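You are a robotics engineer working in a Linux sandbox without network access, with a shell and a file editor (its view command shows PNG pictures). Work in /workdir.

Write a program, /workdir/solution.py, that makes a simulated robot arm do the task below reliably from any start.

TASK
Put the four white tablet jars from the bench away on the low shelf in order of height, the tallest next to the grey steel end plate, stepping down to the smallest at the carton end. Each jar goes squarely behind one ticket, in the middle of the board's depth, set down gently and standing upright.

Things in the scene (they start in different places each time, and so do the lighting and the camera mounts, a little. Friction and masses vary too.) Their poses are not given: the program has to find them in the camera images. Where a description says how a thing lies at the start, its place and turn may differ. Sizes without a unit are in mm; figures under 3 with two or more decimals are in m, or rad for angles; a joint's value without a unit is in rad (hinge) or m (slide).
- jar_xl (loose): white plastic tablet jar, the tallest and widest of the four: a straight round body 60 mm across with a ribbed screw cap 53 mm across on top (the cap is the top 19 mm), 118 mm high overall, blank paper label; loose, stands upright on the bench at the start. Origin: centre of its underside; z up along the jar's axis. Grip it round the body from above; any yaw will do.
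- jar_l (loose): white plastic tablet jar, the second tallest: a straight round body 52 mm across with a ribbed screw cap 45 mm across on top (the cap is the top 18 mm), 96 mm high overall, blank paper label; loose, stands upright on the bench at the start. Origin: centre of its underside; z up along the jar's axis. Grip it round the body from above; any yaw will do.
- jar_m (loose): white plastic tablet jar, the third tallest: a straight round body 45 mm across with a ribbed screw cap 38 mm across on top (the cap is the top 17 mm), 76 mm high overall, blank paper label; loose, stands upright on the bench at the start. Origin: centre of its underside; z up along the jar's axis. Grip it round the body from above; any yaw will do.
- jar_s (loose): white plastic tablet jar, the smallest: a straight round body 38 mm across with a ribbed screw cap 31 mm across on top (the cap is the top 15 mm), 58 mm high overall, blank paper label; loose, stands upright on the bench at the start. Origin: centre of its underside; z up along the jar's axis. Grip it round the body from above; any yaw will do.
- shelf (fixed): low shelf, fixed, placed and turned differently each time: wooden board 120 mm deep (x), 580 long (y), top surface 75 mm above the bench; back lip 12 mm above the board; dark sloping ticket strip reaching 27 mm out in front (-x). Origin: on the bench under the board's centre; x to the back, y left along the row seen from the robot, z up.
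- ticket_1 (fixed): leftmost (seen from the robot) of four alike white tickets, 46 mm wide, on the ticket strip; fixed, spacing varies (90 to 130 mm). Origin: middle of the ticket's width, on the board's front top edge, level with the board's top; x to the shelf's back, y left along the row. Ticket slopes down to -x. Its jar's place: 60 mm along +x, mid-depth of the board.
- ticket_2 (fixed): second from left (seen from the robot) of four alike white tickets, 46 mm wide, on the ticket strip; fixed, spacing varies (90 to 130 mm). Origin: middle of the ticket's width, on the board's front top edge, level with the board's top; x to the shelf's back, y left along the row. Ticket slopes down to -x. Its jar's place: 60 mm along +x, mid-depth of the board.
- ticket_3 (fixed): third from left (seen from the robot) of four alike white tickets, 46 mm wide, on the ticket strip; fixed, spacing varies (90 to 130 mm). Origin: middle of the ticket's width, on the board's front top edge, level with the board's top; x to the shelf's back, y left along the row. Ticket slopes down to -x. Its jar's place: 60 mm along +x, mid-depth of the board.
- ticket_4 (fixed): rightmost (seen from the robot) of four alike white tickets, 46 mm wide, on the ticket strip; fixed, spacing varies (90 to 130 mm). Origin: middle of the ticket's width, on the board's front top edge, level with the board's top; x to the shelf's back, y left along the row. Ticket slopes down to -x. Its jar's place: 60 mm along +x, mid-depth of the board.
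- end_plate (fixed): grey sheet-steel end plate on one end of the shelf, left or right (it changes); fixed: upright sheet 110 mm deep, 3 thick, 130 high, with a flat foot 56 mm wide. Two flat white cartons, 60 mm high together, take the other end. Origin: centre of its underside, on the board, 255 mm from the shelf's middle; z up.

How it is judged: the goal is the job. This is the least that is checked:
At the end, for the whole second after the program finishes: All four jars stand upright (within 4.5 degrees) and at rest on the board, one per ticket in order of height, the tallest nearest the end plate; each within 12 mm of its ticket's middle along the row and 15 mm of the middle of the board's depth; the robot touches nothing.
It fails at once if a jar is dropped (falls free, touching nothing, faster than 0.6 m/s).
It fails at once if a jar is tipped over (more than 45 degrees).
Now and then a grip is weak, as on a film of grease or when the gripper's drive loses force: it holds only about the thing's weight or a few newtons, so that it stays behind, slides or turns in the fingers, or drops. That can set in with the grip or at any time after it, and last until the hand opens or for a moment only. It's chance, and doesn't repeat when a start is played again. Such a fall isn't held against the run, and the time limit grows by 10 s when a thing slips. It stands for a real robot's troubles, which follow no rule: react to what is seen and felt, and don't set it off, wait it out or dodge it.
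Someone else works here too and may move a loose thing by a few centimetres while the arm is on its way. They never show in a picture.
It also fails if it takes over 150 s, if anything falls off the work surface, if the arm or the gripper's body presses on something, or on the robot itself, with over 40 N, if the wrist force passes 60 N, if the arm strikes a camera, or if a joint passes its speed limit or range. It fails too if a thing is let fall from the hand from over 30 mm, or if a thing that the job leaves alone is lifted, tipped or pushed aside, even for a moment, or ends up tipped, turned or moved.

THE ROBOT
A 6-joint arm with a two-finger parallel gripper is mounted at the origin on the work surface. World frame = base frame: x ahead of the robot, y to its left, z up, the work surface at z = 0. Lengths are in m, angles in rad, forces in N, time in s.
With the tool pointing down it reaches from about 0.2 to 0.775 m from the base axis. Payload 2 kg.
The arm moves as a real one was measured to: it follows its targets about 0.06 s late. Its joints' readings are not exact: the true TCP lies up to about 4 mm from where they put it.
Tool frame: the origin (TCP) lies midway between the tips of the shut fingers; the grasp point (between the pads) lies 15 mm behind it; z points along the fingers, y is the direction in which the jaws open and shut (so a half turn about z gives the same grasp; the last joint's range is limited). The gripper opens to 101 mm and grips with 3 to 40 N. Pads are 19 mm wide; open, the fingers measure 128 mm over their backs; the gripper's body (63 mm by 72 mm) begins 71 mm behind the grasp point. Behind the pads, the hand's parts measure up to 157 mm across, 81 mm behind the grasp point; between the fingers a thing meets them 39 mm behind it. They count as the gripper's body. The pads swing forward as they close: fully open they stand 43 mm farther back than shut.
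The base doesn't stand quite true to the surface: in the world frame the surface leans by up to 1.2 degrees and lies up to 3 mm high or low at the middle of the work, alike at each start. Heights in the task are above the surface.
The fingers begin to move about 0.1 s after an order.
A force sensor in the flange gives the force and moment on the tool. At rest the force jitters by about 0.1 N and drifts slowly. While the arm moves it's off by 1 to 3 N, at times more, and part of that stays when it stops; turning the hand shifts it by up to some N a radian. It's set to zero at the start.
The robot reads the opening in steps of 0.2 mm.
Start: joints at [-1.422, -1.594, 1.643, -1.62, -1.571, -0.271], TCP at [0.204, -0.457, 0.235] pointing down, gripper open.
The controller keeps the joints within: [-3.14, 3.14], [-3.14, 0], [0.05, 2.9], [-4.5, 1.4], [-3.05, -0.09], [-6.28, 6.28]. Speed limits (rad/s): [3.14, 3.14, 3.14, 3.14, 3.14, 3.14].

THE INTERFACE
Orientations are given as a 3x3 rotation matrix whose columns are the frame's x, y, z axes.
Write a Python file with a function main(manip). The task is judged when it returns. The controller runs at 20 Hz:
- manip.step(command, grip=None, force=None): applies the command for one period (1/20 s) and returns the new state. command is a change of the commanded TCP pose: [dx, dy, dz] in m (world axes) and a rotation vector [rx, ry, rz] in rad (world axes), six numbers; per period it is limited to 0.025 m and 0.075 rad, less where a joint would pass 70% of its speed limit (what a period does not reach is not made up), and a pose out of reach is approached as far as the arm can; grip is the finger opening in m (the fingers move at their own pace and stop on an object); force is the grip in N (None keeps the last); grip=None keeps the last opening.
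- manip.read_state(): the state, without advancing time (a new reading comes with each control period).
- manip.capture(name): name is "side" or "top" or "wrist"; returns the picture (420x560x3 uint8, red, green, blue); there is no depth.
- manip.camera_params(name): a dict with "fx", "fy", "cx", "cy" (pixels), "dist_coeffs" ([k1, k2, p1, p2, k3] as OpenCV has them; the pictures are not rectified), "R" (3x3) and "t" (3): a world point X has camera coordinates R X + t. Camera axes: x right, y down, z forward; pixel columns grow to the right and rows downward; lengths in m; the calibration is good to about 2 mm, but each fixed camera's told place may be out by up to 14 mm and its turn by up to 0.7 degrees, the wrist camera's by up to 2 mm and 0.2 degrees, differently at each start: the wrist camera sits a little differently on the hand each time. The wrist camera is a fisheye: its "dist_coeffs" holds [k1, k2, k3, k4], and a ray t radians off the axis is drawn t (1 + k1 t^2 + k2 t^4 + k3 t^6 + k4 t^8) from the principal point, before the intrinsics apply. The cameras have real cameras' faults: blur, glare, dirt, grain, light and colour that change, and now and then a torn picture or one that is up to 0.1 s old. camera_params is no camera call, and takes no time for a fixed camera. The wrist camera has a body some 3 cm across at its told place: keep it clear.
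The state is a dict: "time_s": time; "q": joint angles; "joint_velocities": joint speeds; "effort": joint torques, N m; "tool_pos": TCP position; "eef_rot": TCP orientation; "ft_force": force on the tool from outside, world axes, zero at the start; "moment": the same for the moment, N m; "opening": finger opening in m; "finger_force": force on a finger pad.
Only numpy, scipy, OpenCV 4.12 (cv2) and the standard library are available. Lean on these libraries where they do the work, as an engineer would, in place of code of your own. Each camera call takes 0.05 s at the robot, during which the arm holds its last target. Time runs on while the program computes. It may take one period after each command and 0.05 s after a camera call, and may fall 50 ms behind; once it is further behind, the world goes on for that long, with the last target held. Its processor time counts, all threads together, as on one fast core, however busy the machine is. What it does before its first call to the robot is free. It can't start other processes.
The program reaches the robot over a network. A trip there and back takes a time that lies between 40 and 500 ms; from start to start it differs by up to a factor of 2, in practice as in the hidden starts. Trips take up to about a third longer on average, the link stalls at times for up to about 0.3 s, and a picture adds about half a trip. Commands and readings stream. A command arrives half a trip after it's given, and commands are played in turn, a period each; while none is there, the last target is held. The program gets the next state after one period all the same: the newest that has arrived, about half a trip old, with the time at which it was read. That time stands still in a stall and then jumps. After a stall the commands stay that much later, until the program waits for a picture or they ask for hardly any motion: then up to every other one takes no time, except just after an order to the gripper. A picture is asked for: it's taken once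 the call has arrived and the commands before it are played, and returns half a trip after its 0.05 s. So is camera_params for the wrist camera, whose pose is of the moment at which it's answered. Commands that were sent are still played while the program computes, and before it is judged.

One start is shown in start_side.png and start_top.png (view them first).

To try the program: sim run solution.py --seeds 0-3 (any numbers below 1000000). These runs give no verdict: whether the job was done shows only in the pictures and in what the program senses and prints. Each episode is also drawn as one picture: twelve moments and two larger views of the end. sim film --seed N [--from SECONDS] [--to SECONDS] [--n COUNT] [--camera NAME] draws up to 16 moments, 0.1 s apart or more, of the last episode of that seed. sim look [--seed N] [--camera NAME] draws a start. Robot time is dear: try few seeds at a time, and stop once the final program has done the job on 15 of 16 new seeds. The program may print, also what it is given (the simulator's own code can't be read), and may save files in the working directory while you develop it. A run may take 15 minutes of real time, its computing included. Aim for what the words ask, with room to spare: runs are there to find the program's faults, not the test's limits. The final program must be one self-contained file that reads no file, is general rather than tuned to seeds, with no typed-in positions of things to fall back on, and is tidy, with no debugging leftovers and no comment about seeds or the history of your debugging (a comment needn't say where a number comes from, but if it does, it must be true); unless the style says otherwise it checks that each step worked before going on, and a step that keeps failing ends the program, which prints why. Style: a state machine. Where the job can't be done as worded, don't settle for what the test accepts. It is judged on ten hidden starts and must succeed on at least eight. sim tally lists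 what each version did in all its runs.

View /workdir/start_side.png

View /workdir/start_top.png

```bash
cd /workdir; ls -la; sim --help; nproc; python3 -c "import cv2,scipy,numpy;print(cv2.__version__,scipy.__version__,numpy.__version__)"
```

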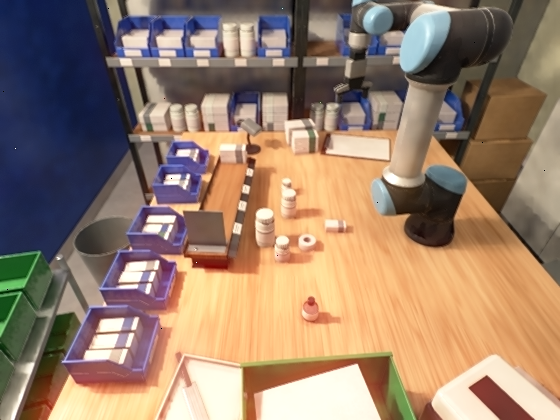

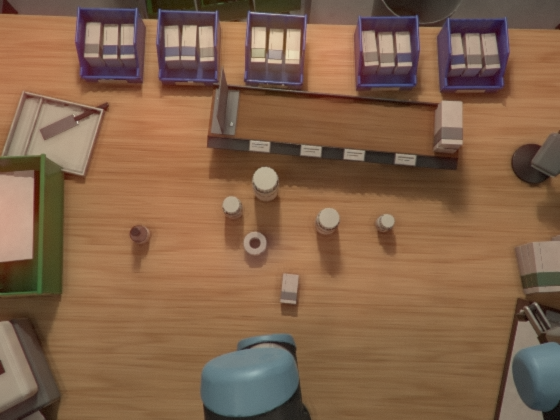

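```text
total 616
drwxr-xr-x  3 agent agent   4096 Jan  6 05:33 .
drwxr-xr-x 23 root  root    4096 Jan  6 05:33 ..
drwxr-xr-x  2 agent agent   4096 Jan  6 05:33 pics
-rw-r--r--  1 agent agent 317388 Jan  1  1970 start_side.png
-rw-r--r--  1 agent agent 298931 Jan  1  1970 start_top.png
usage: sim [-h] {run,look,film,tally} ...

positional arguments:
  {run,look,film,tally}

options:
  -h, --help            show this help message and exit
4
4.12.0 1.16.1 2.3.5
```

```bash
cd /workdir; sim run --help; sim look --help; sim film --help; sim tally; ls pics; for s in 1 2 3 4 5 6; do sim look --seed $s --camera top; done
```

```text
usage: sim run [-h] [--seeds SEEDS] [--film] program

positional arguments:
  program

options:
  -h, --help     show this help message and exit
  --seeds SEEDS
  --film
usage: sim look [-h] [--seed SEED] [--camera CAMERA]

options:
  -h, --help       show this help message and exit
  --seed SEED
  --camera CAMERA
usage: sim film [-h] [--seed SEED] [--from START] [--to STOP] [--n N]
                [--camera CAMERA]

options:
  -h, --help       show this help message and exit
  --seed SEED
  --from START
  --to STOP
  --n N
  --camera CAMERA
no runs yet
picture: /workdir/pics/look_1.png
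picture: /workdir/pics/look_2.png
picture: /workdir/pics/look_3.png
picture: /workdir/pics/look_4.png
picture: /workdir/pics/look_5.png
picture: /workdir/pics/look_6.png
```

```bash
cd /workdir; for s in 7 8 9 10 11 12; do sim look --seed $s --camera top; done; python3 -c "
import cv2,numpy as np
im=[cv2.imread(f'pics/look_{i}.png') for i in range(1,13)]
print(im[0].shape)
cv2.imwrite('m.png',np.vstack([np.hstack(im[i:i+3]) for i in (0,3,6,9)]))"
```

View /workdir/m.png

```text
picture: /workdir/pics/look_7.png
picture: /workdir/pics/look_8.png
picture: /workdir/pics/look_9.png
picture: /workdir/pics/look_10.png
picture: /workdir/pics/look_11.png
picture: /workdir/pics/look_12.png
(420, 560, 3)
```

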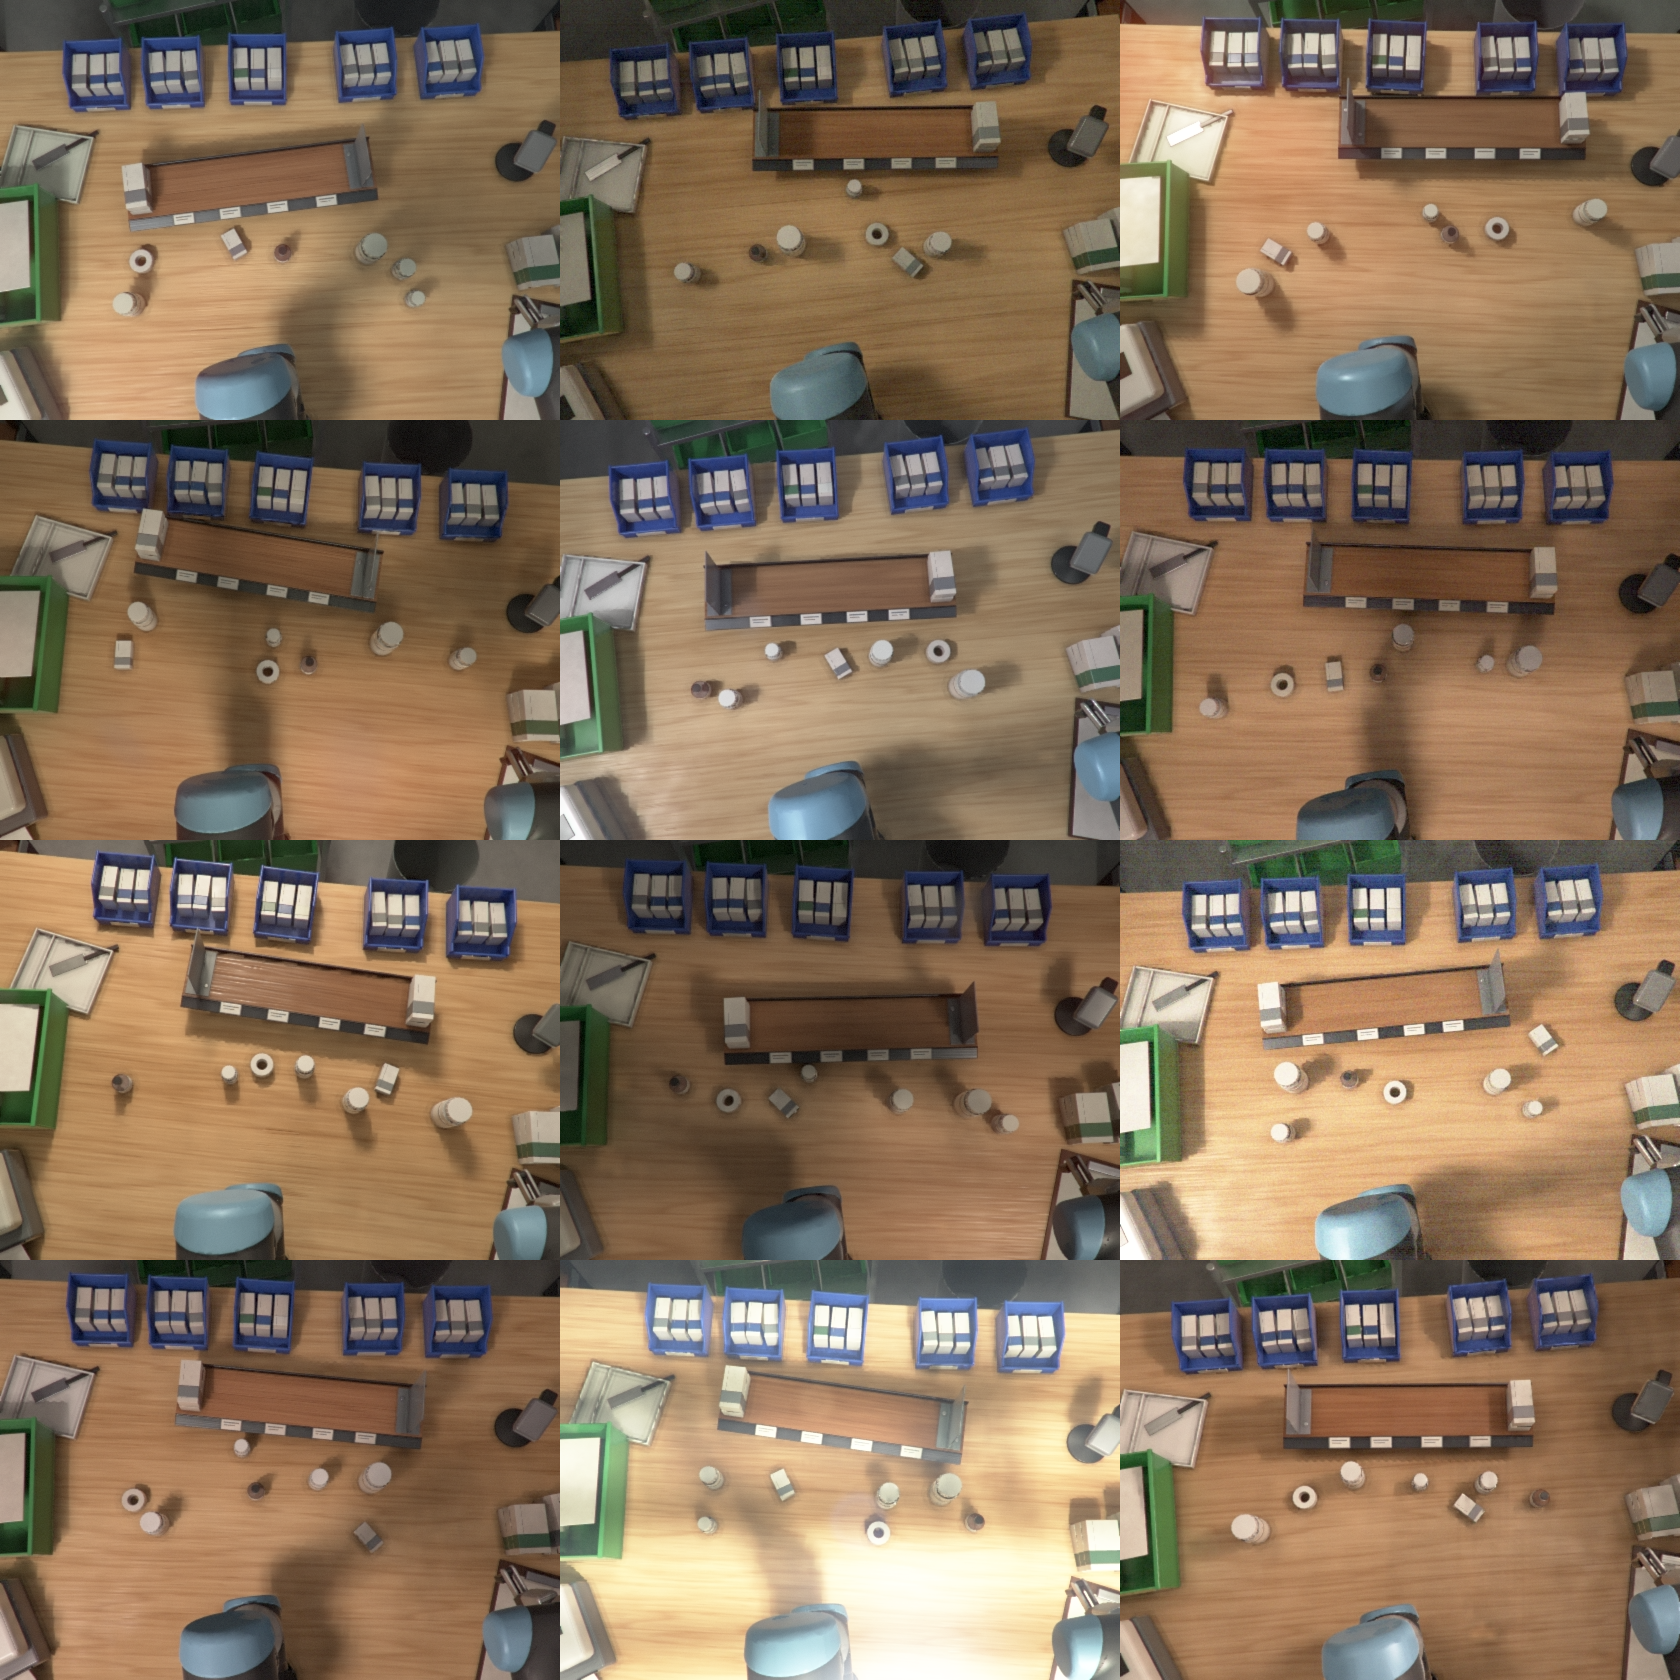

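```bash
cd /workdir; mkdir -p data; cat > probe.py <<'E'
import numpy as np, pickle, cv2, time
from scipy.spatial.transform import Rotation as Rot
def main(m):
    np.set_printoptions(precision=4,suppress=True,linewidth=150)
    s=m.read_state(); print(s)
    D=[]
    for n in ('top','side','wrist'):
        im=m.capture(n); p=m.camera_params(n); print(n,p,m.read_state()['time_s']); D.append((n,im,p,m.read_state()))
    pickle.dump(D,open('data/p0.pkl','wb'))
    cv2.imwrite('w.png',D[2][1][:,:,::-1])
    for g in (0.08,0.06,0.04,0.0,0.1):
        for i in range(20):
            s=m.step(np.zeros(6),g,20); print(round(s['time_s'],2),round(s['opening'],4),round(s['finger_force'],1),end=' | ')
        print(s['tool_pos'])
E
sim run probe.py --seeds 1
```

View /workdir/w.png

```text
seed 1: ran (6.96 s)
  peaks (forces smoothed over 0.04 s; joint_speed as a share of its limit): {'wrist_N': 0.34, 'joint_speed': 0.0}
  printed:
    {'time_s': 0.0, 'q': array([-1.4223, -1.5939,  1.6434, -1.6203, -1.5708, -0.2713]), 'joint_velocities': array([-0.0003,  0.0001, -0.0006, -0.0001,  0.001 ,  0.0007]), 'effort': array([ -0.2119, -20.8838, -22.5282,  -2.4456,   0.0164,   0.0248]), 'tool_pos': array([ 0.2038, -0.4566,  0.235 ]), 'eef_rot': array([[ 0.4076, -0.9132, -0.    ],
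           [-0.9132, -0.4076, -0.    ],
           [ 0.    ,  0.    , -1.    ]]), 'ft_force': array([0., 0., 0.]), 'moment': array([0.0099, 0.0066, 0.0037]), 'finger_force': 0.0, 'opening': 0.100858}
    top {'fx': 535.85, 'fy': 535.85, 'cx': 279.5, 'cy': 207.28333333333333, 'dist_coeffs': array([0.0297, 0.    , 0.    , 0.    , 0.    ]), 'R': array([[-0.0384, -0.9989, -0.0269],
           [-0.9753,  0.0433, -0.2165],
           [ 0.2174,  0.0179, -0.9759]]), 't': array([0.0274, 0.5039, 1.1943])} 0.125
    side {'fx': 353.84999999999997, 'fy': 353.84999999999997, 'cx': 271.45, 'cy': 213.17499999999998, 'dist_coeffs': array([0.0579, 0.    , 0.    , 0.    , 0.    ]), 'R': array([[-0.9999,  0.0011, -0.0153],
           [ 0.0129,  0.6043, -0.7966],
           [ 0.0084, -0.7967, -0.6043]]), 't': array([0.5075, 0.0521, 1.1844])} 0.3
    wrist {'fx': 232.00187499999998, 'fy': 232.29062500000003, 'cx': 276.4025, 'cy': 208.84375, 'dist_coeffs': array([-0.0184, -0.0012, -0.0013,  0.    ]), 'R': array([[-0.9132, -0.4075, -0.0009],
           [-0.3715,  0.8317,  0.4126],
           [-0.1674,  0.3771, -0.9109]]), 't': array([0.0142, 0.3722, 0.6169])} 0.55
    0.61 0.1009 0.0 | 0.65 0.1009 0.0 | 0.71 0.1009 0.0 | 0.75 0.1 0.0 | 0.81 0.0964 0.0 | 0.85 0.0933 0.0 | 0.9 0.0884 0.0 | 0.96 0.0819 0.0 | 1.0 0.0802 0.0 | 1.05 0.08 0.0 | 1.1 0.08 0.0 | 1.15 0.08 0.0 | 1.2 0.08 0.0 | 1.26 0.08 0.0 | 1.3 0.08 0.0 | 1.36 0.08 0.0 | 1.4 0.08 0.0 | 1.46 0.08 0.0 | 1.47 0.08 0.0 | 1.55 0.08 0.0 | [ 0.2038 -0.4566  0.235 ]
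    1.61 0.08 0.0 | 1.65 0.08 0.0 | 1.7 0.08 0.0 | 1.75 0.08 0.0 | 1.8 0.076 0.0 | 1.84 0.0707 0.0 | 1.9 0.0633 0.0 | 1.95 0.0601 0.0 | 2.0 0.0599 0.0 | 2.06 0.0599 0.0 | 2.1 0.0599 0.0 | 2.16 0.0599 0.0 | 2.21 0.0599 0.0 | 2.24 0.0599 0.0 | 2.3 0.0599 0.0 | 2.36 0.0599 0.0 | 2.4 0.0599 0.0 | 2.45 0.0599 0.0 | 2.5 0.0599 0.0 | 2.55 0.0599 0.0 | [ 0.2038 -0.4566  0.235 ]
    2.6 0.0599 0.0 | 2.66 0.0599 0.0 | 2.69 0.0599 0.0 | 2.75 0.0599 0.0 | 2.8 0.0559 0.0 | 2.85 0.0498 0.0 | 2.9 0.0433 0.0 | 2.95 0.0401 0.0 | 3.0 0.0401 0.0 | 3.05 0.0401 0.0 | 3.1 0.0401 0.0 | 3.16 0.0401 0.0 | 3.19 0.0401 0.0 | 3.25 0.0401 0.0 | 3.3 0.0401 0.0 | 3.35 0.0401 0.0 | 3.4 0.0401 0.0 | 3.45 0.0401 0.0 | 3.51 0.0401 0.0 | 3.56 0.0401 0.0 | [ 0.2038 -0.4566  0.235 ]
    3.61 0.0401 0.0 | 3.65 0.0401 0.0 | 3.7 0.0401 0.0 | 3.75 0.0401 0.0 | 3.8 0.0361 0.0 | 3.84 0.0308 0.0 | 3.89 0.0245 0.0 | 3.95 0.0171 0.0 | 4.01 0.0095 0.0 | 4.06 0.0032 0.0 | 4.1 0.0002 0.0 | 4.15 0.0 0.0 | 4.2 -0.0 0.0 | 4.25 -0.0 0.0 | 4.31 -0.0 0.0 | 4.36 -0.0 0.0 | 4.41 -0.0 0.0 | 4.45 -0.0 0.0 | 4.5 -0.0 0.0 | 4.55 -0.0 0.0 | [ 0.2038 -0.4566  0.235 ]
    4.6 -0.0 0.0 | 4.66 -0.0 0.0 | 4.7 -0.0 0.0 | 4.74 -0.0 0.0 | 4.8 0.004 0.0 | 4.85 0.0103 0.0 | 4.9 0.0167 0.0 | 4.95 0.023 0.0 | 5.01 0.0304 0.0 | 5.06 0.0367 0.0 | 5.1 0.042 0.0 | 5.15 0.0483 0.0 | 5.2 0.0549 0.0 | 5.25 0.0612 0.0 | 5.3 0.0675 0.0 | 5.35 0.0738 0.0 | 5.4 0.08 0.0 | 5.45 0.0861 0.0 | 5.5 0.0912 0.0 | 5.55 0.0954 0.0 | [ 0.2038 -0.4566  0.235 ]
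seed 1 drawn, picture: /workdir/pics/film_1_1.png
1 run
```

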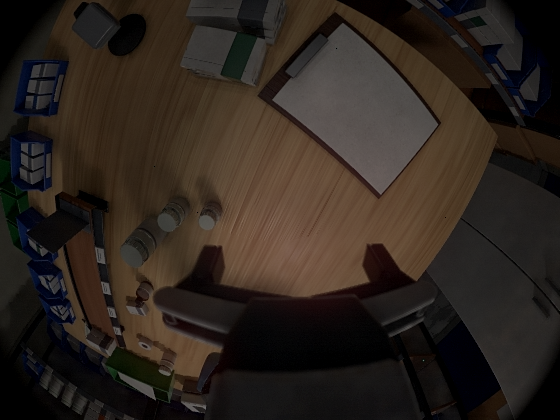

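```bash
cd /workdir; cat > probe.py <<'E'
import numpy as np, pickle, cv2, time, os
from scipy.spatial.transform import Rotation as Rot
def down(yaw):
    c,s=np.cos(yaw),np.sin(yaw)
    return np.array([[c,s,0],[s,-c,0],[0,0,-1.]])
def main(m):
    np.set_printoptions(precision=4,suppress=True,linewidth=150)
    s=m.read_state(); P=s['tool_pos'].copy(); R=s['eef_rot'].copy()
    D=[]
    def snap(n):
        im=m.capture(n); p=m.camera_params(n); s=m.read_state(); D.append((n,im,p,s))
        if n=='wrist':
            Rt=s['eef_rot']; C=-p['R'].T@p['t']
            print(round(s['time_s'],2),s['tool_pos']-P,Rt.T@(C-s['tool_pos']),Rot.from_matrix(Rt.T@p['R'].T).as_rotvec(),s['ft_force'])
    def move(p,yaw):
        nonlocal P,R
        d=np.array(p)-P; r=Rot.from_matrix(down(yaw)@R.T).as_rotvec()
        n=int(max(np.linalg.norm(d)/0.012,np.linalg.norm(r)/0.04,6))
        u=np.diff((1-np.cos(np.linspace(0,np.pi,n+1)))/2)
        for k in u: m.step(np.r_[d*k,r*k])
        P=np.array(p);R=down(yaw)
        for k in range(6): m.step(np.zeros(6))
    snap('top');snap('top');snap('side')
    for y in (-0.22,0,0.22):
        move([0.44,y,0.26],0); snap('wrist')
    snap('wrist')
    pickle.dump(D,open('data/s_%d.pkl'%(int(D[0][1].astype(np.int64).sum())),'wb'))
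    print('id',int(D[0][1].astype(np.int64).sum()))
E
sim run probe.py --seeds 1-12 | tee probe1.log | grep -v drawn
```

```text
seed 1: ran (6.96 s)
  peaks (forces smoothed over 0.04 s; joint_speed as a share of its limit): {'wrist_N': 1.53, 'joint_speed': 0.28}
  printed:
    2.43 [0. 0. 0.] [ 0.0936 -0.0138 -0.1734] [-0.3329 -0.3343  1.5448] [ 1.8982  6.2233 -0.1423]
    3.89 [0. 0. 0.] [ 0.0936 -0.0138 -0.1734] [-0.3329 -0.3343  1.5448] [ 2.8575  6.2072 -0.2615]
    5.37 [-0.  0. -0.] [ 0.0936 -0.0138 -0.1734] [-0.3329 -0.3343  1.5448] [2.4863 6.1215 0.3379]
    5.62 [ 0. -0. -0.] [ 0.0936 -0.0138 -0.1734] [-0.3329 -0.3343  1.5448] [2.4707 6.0206 0.0799]
    id 82988751
seed 2: ran (7.6 s)
  peaks (forces smoothed over 0.04 s; joint_speed as a share of its limit): {'wrist_N': 1.6, 'joint_speed': 0.28}
  printed:
    2.72 [-0. -0.  0.] [ 0.0936 -0.0138 -0.1734] [-0.3329 -0.3343  1.5448] [-0.8199  1.9587 -0.0504]
    4.29 [-0. -0.  0.] [ 0.0936 -0.0137 -0.1734] [-0.3329 -0.3343  1.5448] [-0.1727  2.0875  0.1241]
    5.88 [-0. -0.  0.] [ 0.0936 -0.0138 -0.1734] [-0.3329 -0.3342  1.5448] [-0.3141  1.9132  0.1604]
    6.24 [-0. -0.  0.] [ 0.0936 -0.0137 -0.1734] [-0.3329 -0.3343  1.5448] [-0.6345  2.0083  0.2253]
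    id 60161799
seed 3: ran (7.44 s)
  peaks (forces smoothed over 0.04 s; joint_speed as a share of its limit): {'wrist_N': 1.79, 'joint_speed': 0.28}
  printed:
    2.66 [-0. -0. -0.] [ 0.0936 -0.0138 -0.1734] [-0.3329 -0.3343  1.5448] [-2.4749 -0.2343 -0.3404]
    4.21 [-0.  0. -0.] [ 0.0936 -0.0138 -0.1734] [-0.3329 -0.3342  1.5448] [-2.2191  0.1517 -0.4342]
    5.75 [-0. -0. -0.] [ 0.0936 -0.0138 -0.1734] [-0.3329 -0.3343  1.5448] [-1.7385  0.0014 -0.3573]
    6.08 [-0. -0. -0.] [ 0.0936 -0.0138 -0.1734] [-0.3329 -0.3343  1.5448] [-2.0497 -0.1313 -0.6524]
    id 72764917
seed 4: ran (7.4 s)
  peaks (forces smoothed over 0.04 s; joint_speed as a share of its limit): {'wrist_N': 2.51, 'joint_speed': 0.28}
  printed:
    2.58 [-0. -0.  0.] [ 0.0936 -0.0138 -0.1734] [-0.3329 -0.3343  1.5448] [ 4.3129 -1.499   0.0724]
    4.23 [-0. -0.  0.] [ 0.0936 -0.0138 -0.1734] [-0.3329 -0.3342  1.5448] [ 4.8751 -1.5024  0.1181]
    5.76 [-0. -0.  0.] [ 0.0936 -0.0138 -0.1734] [-0.3329 -0.3343  1.5448] [ 4.6985 -1.6093 -0.0881]
    6.06 [ 0. -0.  0.] [ 0.0936 -0.0138 -0.1734] [-0.3329 -0.3343  1.5448] [ 4.8753 -1.8863 -0.0652]
    id 71973001
seed 5: ran (6.93 s)
  peaks (forces smoothed over 0.04 s; joint_speed as a share of its limit): {'wrist_N': 1.6, 'joint_speed': 0.28}
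  printed:
    2.41 [-0.  0. -0.] [ 0.0936 -0.0137 -0.1734] [-0.3329 -0.3343  1.5448] [-2.539  -3.5505 -0.346 ]
    3.88 [-0.  0. -0.] [ 0.0936 -0.0138 -0.1734] [-0.3329 -0.3343  1.5448] [-2.2714 -3.6913 -0.2488]
    5.34 [-0.  0. -0.] [ 0.0936 -0.0137 -0.1734] [-0.3329 -0.3343  1.5448] [-2.3435 -3.3589 -0.1413]
    5.59 [-0.  0.  0.] [ 0.0936 -0.0138 -0.1734] [-0.3329 -0.3343  1.5448] [-2.4    -3.2504  0.3286]
    id 83228303
seed 6: ran (7.45 s)
  peaks (forces smoothed over 0.04 s; joint_speed as a share of its limit): {'wrist_N': 3.51, 'joint_speed': 0.28}
  printed:
    2.66 [0. 0. 0.] [ 0.0936 -0.0137 -0.1734] [-0.3329 -0.3343  1.5448] [-5.7804 -1.1483 -0.0962]
    4.22 [ 0. -0. -0.] [ 0.0936 -0.0138 -0.1734] [-0.3329 -0.3343  1.5448] [-5.9082 -1.4187  0.0103]
    5.75 [ 0. -0. -0.] [ 0.0936 -0.0138 -0.1734] [-0.3329 -0.3343  1.5448] [-6.133  -1.249   0.2586]
    6.1 [ 0.  0. -0.] [ 0.0936 -0.0138 -0.1734] [-0.3329 -0.3343  1.5448] [-5.9411 -1.1921  0.1621]
    id 66193263
seed 7: ran (7.2 s)
  peaks (forces smoothed over 0.04 s; joint_speed as a share of its limit): {'wrist_N': 4.94, 'joint_speed': 0.28}
  printed:
    2.57 [ 0.  0. -0.] [ 0.0936 -0.0138 -0.1734] [-0.3329 -0.3342  1.5448] [-3.3829  1.1136 -0.2059]
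    4.08 [-0.  0.  0.] [ 0.0936 -0.0138 -0.1734] [-0.3329 -0.3343  1.5448] [-3.2131  1.1189 -0.0891]
    5.58 [0. 0. 0.] [ 0.0936 -0.0138 -0.1734] [-0.3329 -0.3343  1.5448] [-3.5772  1.5029  0.2626]
    5.85 [0. 0. 0.] [ 0.0936 -0.0138 -0.1734] [-0.3329 -0.3343  1.5448] [-3.3895  1.3063  0.334 ]
    id 71821081
seed 8: ran (7.44 s)
  peaks (forces smoothed over 0.04 s; joint_speed as a share of its limit): {'wrist_N': 1.52, 'joint_speed': 0.28}
  printed:
    2.75 [-0.  0. -0.] [ 0.0936 -0.0137 -0.1734] [-0.3329 -0.3343  1.5448] [7.5458 0.3159 0.186 ]
    4.28 [-0.  0. -0.] [ 0.0936 -0.0138 -0.1734] [-0.3329 -0.3343  1.5448] [ 7.6839 -0.0838 -0.2638]
    5.78 [-0. -0. -0.] [ 0.0936 -0.0138 -0.1734] [-0.3329 -0.3343  1.5448] [ 7.6092 -0.2164 -0.1744]
    6.09 [-0.  0. -0.] [ 0.0936 -0.0137 -0.1734] [-0.3328 -0.3343  1.5449] [ 7.273  -0.5935 -0.0611]
    id 59769965
seed 9: ran (6.88 s)
  peaks (forces smoothed over 0.04 s; joint_speed as a share of its limit): {'wrist_N': 2.49, 'joint_speed': 0.28}
  printed:
    2.42 [-0. -0.  0.] [ 0.0936 -0.0138 -0.1734] [-0.3329 -0.3343  1.5448] [-1.6718  3.2911 -0.445 ]
    3.88 [-0. -0.  0.] [ 0.0936 -0.0138 -0.1734] [-0.3329 -0.3343  1.5448] [-0.975   3.1252 -0.5998]
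    5.33 [-0. -0.  0.] [ 0.0936 -0.0138 -0.1734] [-0.3329 -0.3343  1.5448] [-1.3597  3.2553  0.1184]
    5.55 [-0. -0.  0.] [ 0.0936 -0.0137 -0.1734] [-0.3329 -0.3343  1.5448] [-1.012   3.4292  0.0934]
    id 102577618
seed 10: ran (7.39 s)
  peaks (forces smoothed over 0.04 s; joint_speed as a share of its limit): {'wrist_N': 3.81, 'joint_speed': 0.28}
  printed:
    2.61 [0. 0. 0.] [ 0.0936 -0.0138 -0.1734] [-0.3329 -0.3343  1.5448] [ 0.5681 -3.3131  0.3211]
    4.12 [-0.  0.  0.] [ 0.0936 -0.0137 -0.1734] [-0.3329 -0.3343  1.5448] [ 1.2045 -3.1508  0.2753]
    5.73 [-0.  0.  0.] [ 0.0936 -0.0138 -0.1734] [-0.3329 -0.3343  1.5448] [ 0.9029 -2.9969 -0.0257]
    6.03 [ 0. -0.  0.] [ 0.0936 -0.0138 -0.1734] [-0.3329 -0.3343  1.5448] [ 0.9264 -2.9354 -0.2396]
    id 74460764
seed 11: ran (7.32 s)
  peaks (forces smoothed over 0.04 s; joint_speed as a share of its limit): {'wrist_N': 1.61, 'joint_speed': 0.28}
  printed:
    2.62 [-0.  0. -0.] [ 0.0936 -0.0137 -0.1734] [-0.3329 -0.3343  1.5448] [2.5598 0.5316 0.3446]
    4.13 [-0.  0. -0.] [ 0.0936 -0.0137 -0.1734] [-0.3329 -0.3343  1.5448] [2.4995 0.5439 0.1324]
    5.65 [-0.  0. -0.] [ 0.0936 -0.0138 -0.1734] [-0.3329 -0.3343  1.5448] [ 2.4313  0.2589 -0.1179]
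    5.97 [-0.  0. -0.] [ 0.0936 -0.0138 -0.1734] [-0.3329 -0.3342  1.5448] [2.6124 0.4736 0.0588]
    id 132635668
seed 12: ran (7.78 s)
  peaks (forces smoothed over 0.04 s; joint_speed as a share of its limit): {'wrist_N': 1.79, 'joint_speed': 0.28}
  printed:
    2.88 [-0. -0.  0.] [ 0.0936 -0.0138 -0.1734] [-0.3329 -0.3343  1.5448] [ 0.7409 -1.5443  0.5146]
    4.47 [-0.  0.  0.] [ 0.0936 -0.0138 -0.1734] [-0.3329 -0.3343  1.5448] [ 0.8942 -1.7377 -0.1142]
    6.06 [-0.  0. -0.] [ 0.0936 -0.0137 -0.1734] [-0.3329 -0.3343  1.5448] [ 0.8526 -1.6881  0.0179]
    6.42 [-0. -0. -0.] [ 0.0936 -0.0138 -0.1734] [-0.3329 -0.3342  1.5448] [ 1.107  -1.698  -0.1631]
    id 88910275
12 run
```

```bash
cd /workdir; i=1; for id in $(grep ' id ' probe1.log | awk '{print $2}'); do mv data/s_$id.pkl data/sv$i.pkl; i=$((i+1)); done; python3 -c "
import cv2,numpy as np,pickle
for k,ss in enumerate([(1,2,3,4),(5,6,7,8),(9,10,11,12)]):
  rows=[]
  for s in ss:
    D=pickle.load(open(f'data/sv{s}.pkl','rb'))
    rows.append(np.hstack([d[1][:,:,::-1] for d in D[3:6]]))
  cv2.imwrite(f'm{k}.png',np.vstack(rows))"
```

View /workdir/m0.png

View /workdir/m2.png

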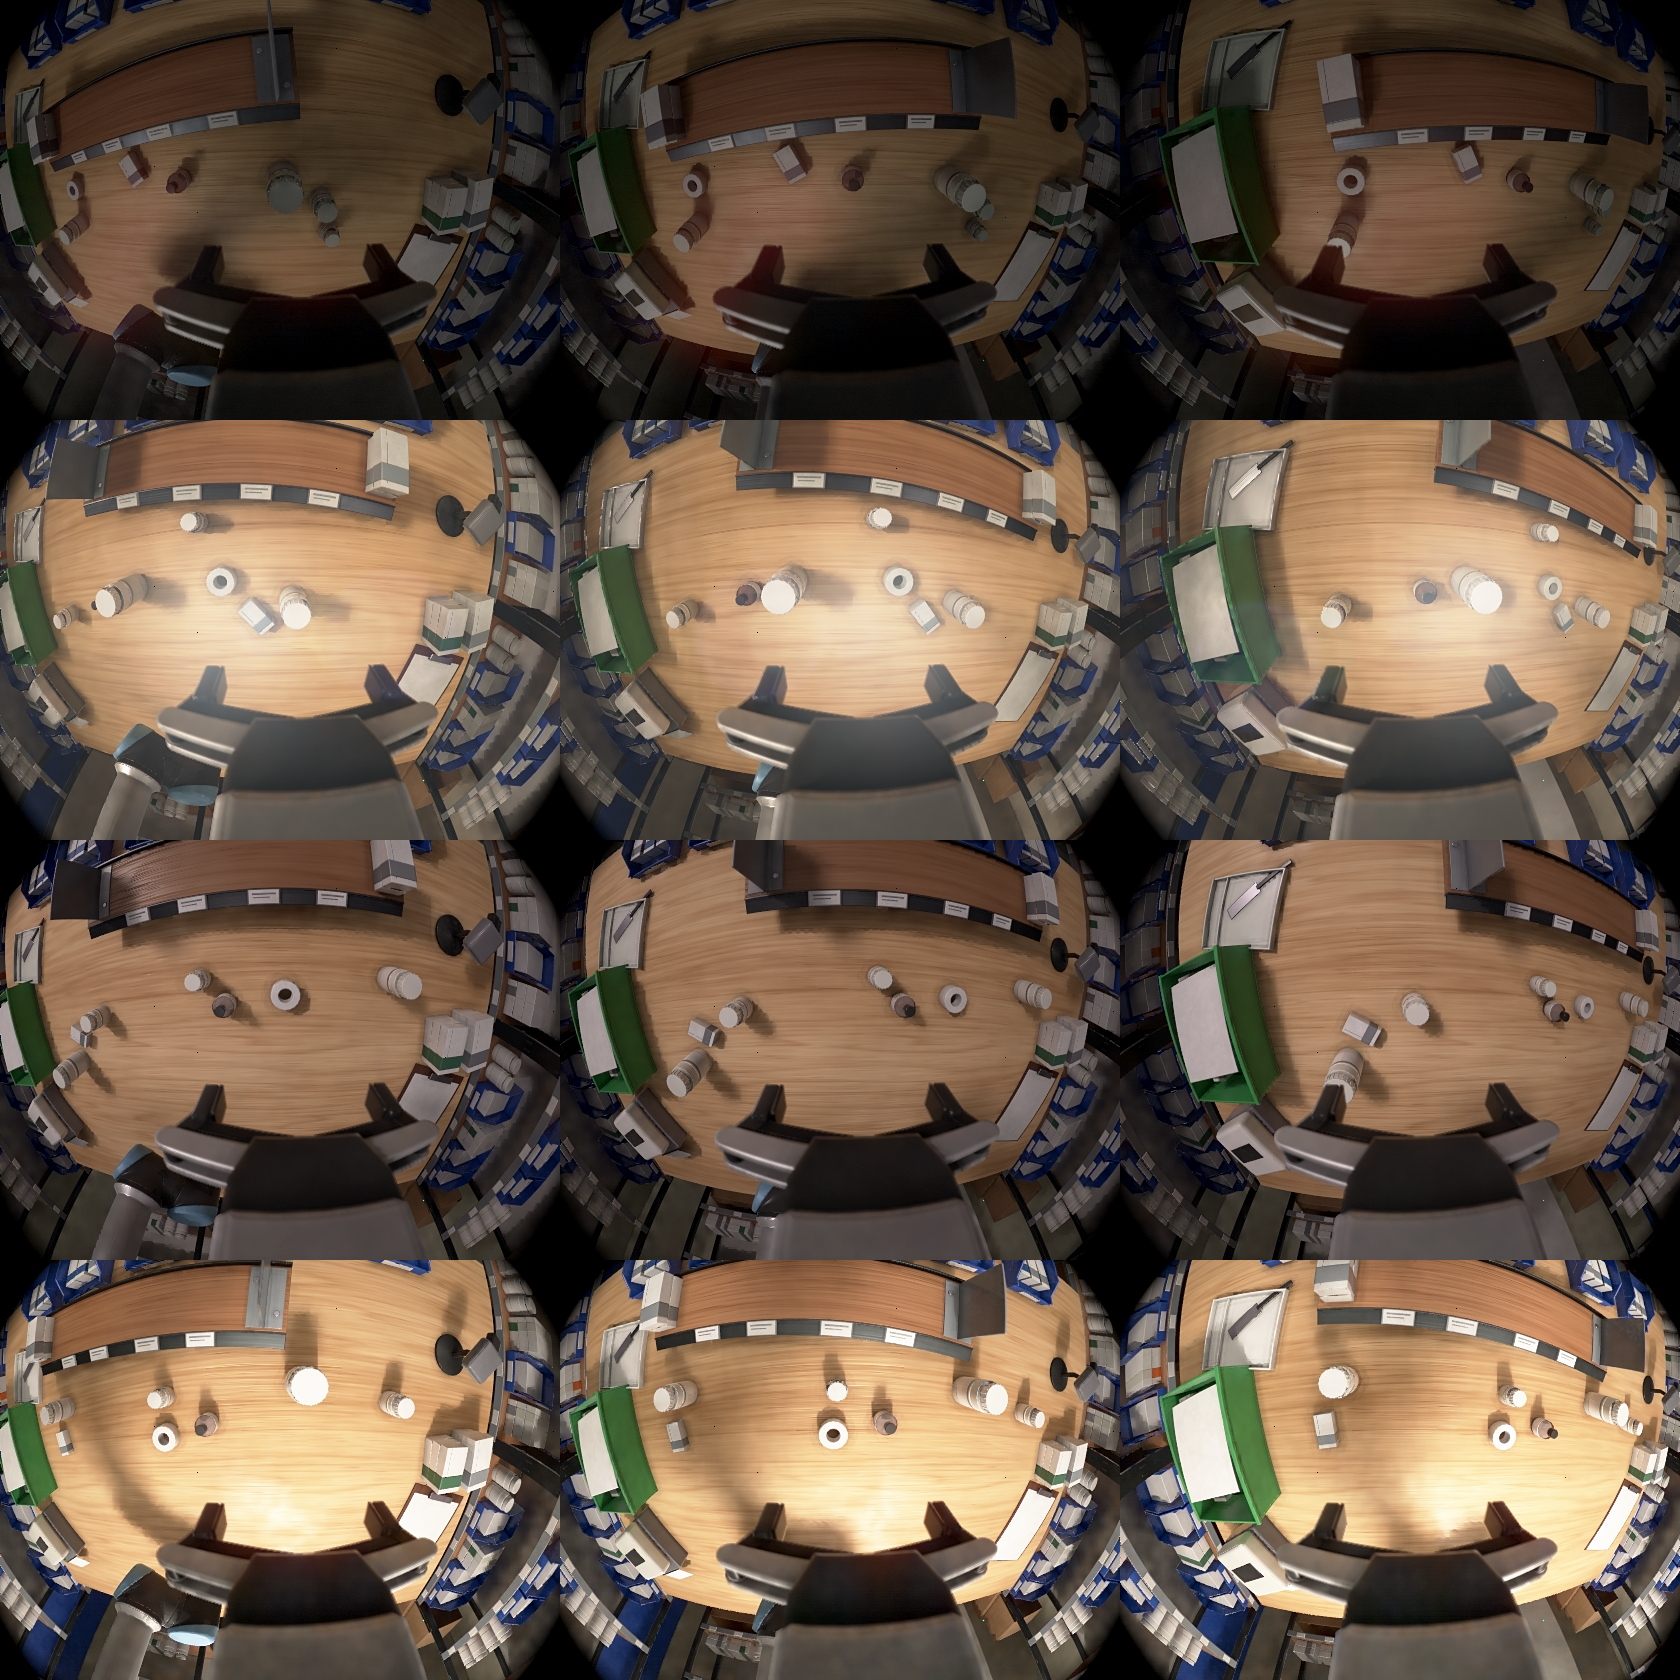

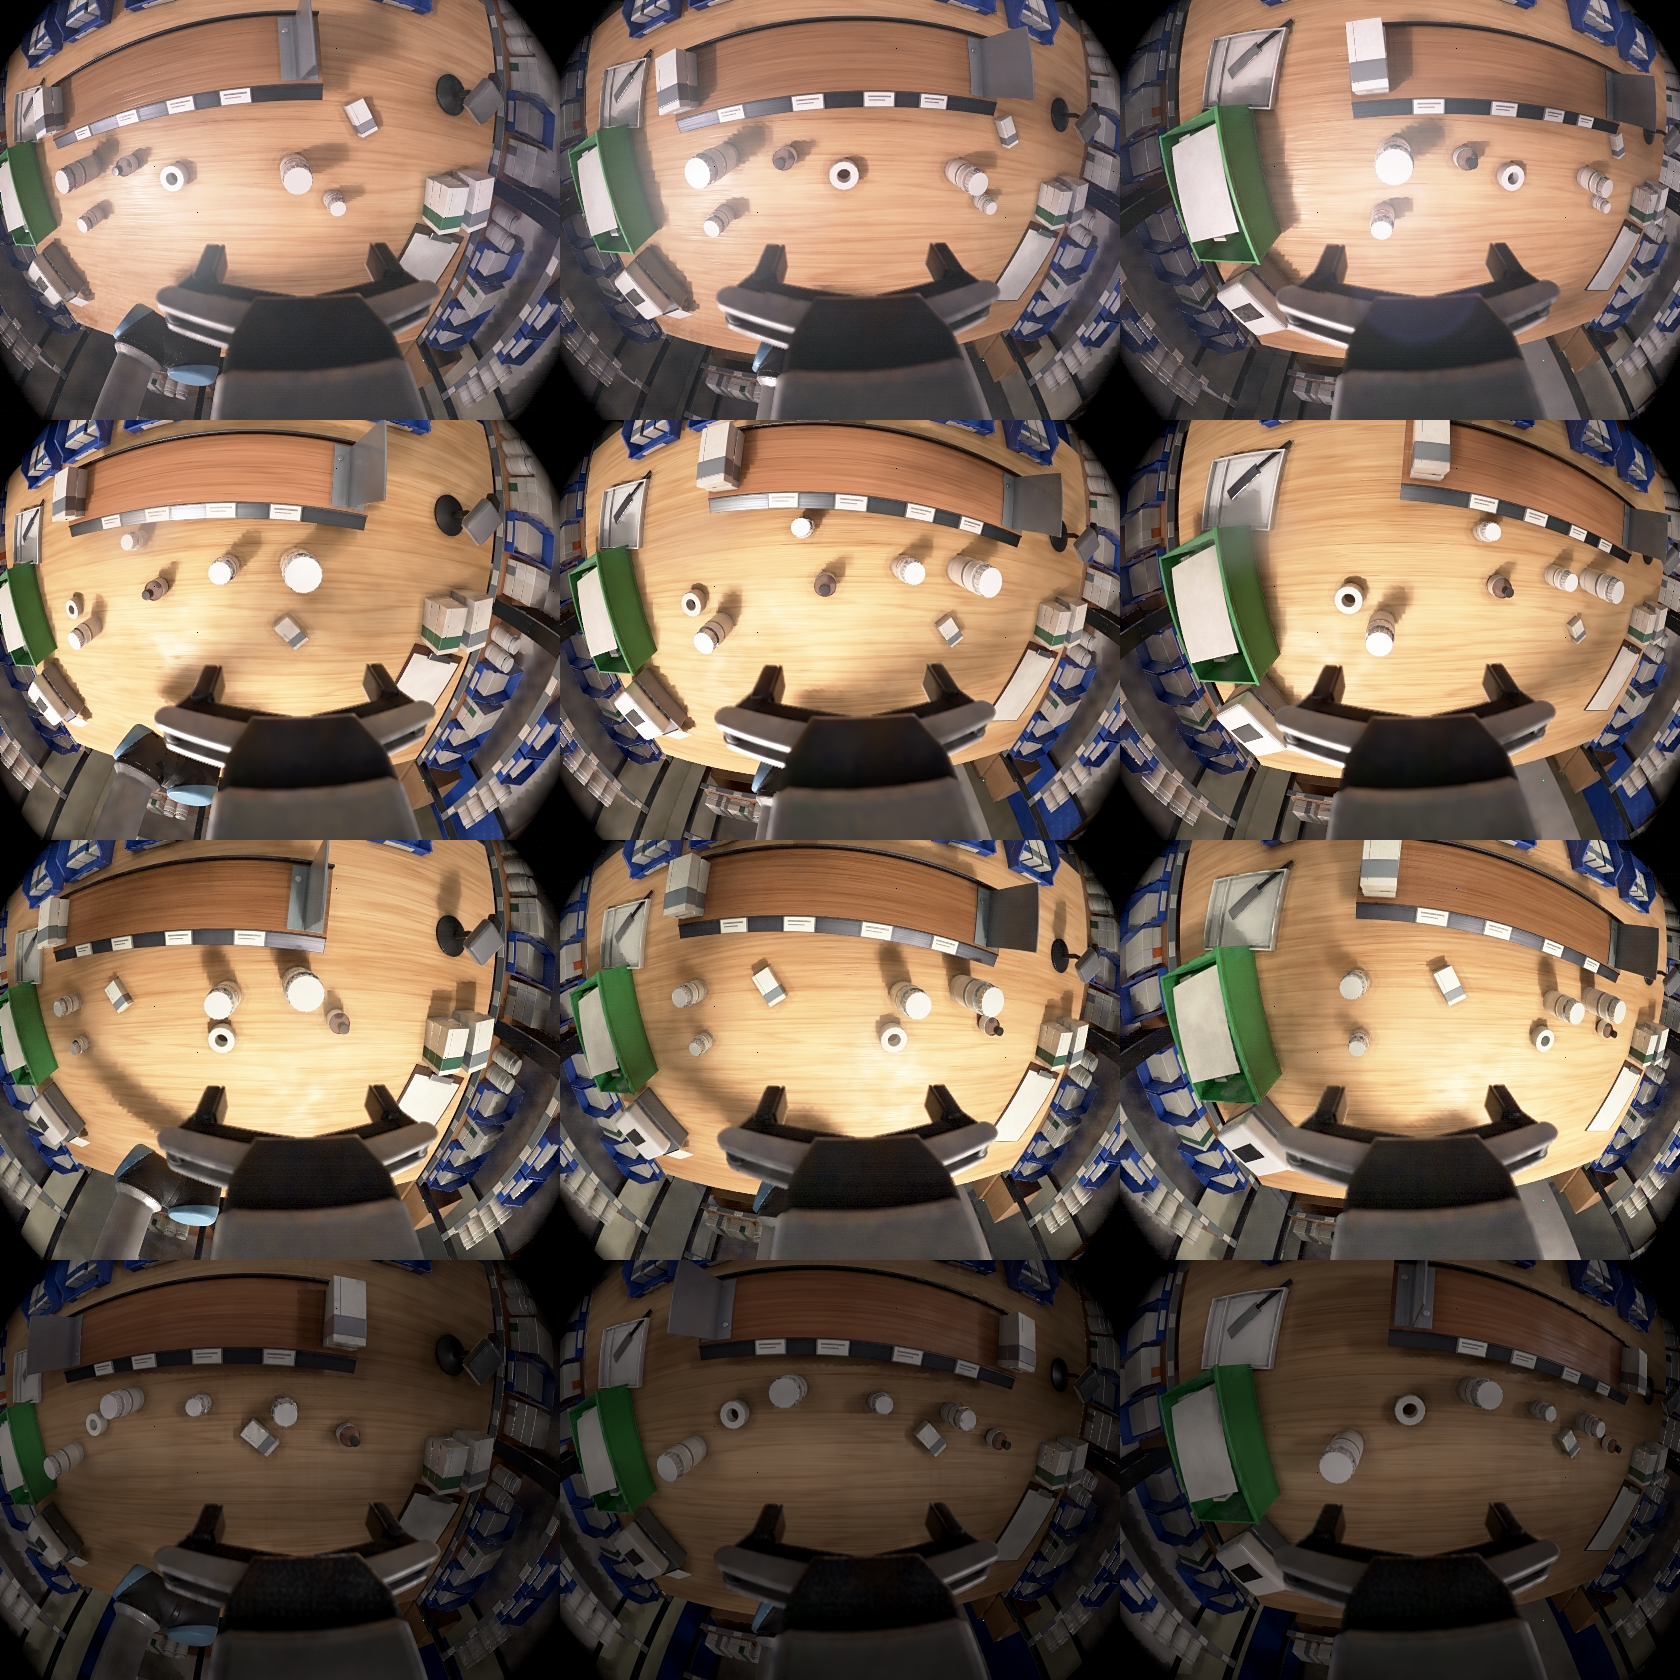

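```bash
cd /workdir; cat > t1.py <<'E'
import cv2,numpy as np,pickle,sys
def proj(p,X,fish):
    c=X@p['R'].T+p['t']; k=p['dist_coeffs']
    r=np.hypot(c[...,0],c[...,1])+1e-9
    if fish:
        t=np.arctan2(r,c[...,2]); t2=t*t; d=t*(1+t2*(k[0]+t2*(k[1]+t2*(k[2]+t2*k[3]))))
    else:
        t=r/c[...,2]; d=t*(1+k[0]*t*t)
    return np.stack([p['fx']*d*c[...,0]/r+p['cx'],p['fy']*d*c[...,1]/r+p['cy']],-1).astype(np.float32)
def rect(d,z,res=0.0015):
    x=np.arange(0.76,0.24,-res); y=np.arange(0.47,-0.47,-res)
    X=np.stack(np.broadcast_arrays(x[:,None],y[None],z),-1)
    return cv2.remap(d[1],proj(d[2],X,d[0]=='wrist'),None,cv2.INTER_LINEAR)
if __name__=='__main__':
  rows=[]
  for s in (1,2,5,9,10):
    D=pickle.load(open(f'data/sv{s}.pkl','rb'))
    r=[rect(d,0.075) for d in D[3:6]]
    r=[np.clip(a*(140/np.median(a[100:300,150:450])),0,255).astype(np.uint8) for a in r]
    rows.append(np.hstack(r)[:,:,::-1])
  cv2.imwrite('m.png',np.vstack(rows))
E
python3 t1.py
```

View /workdir/m.png

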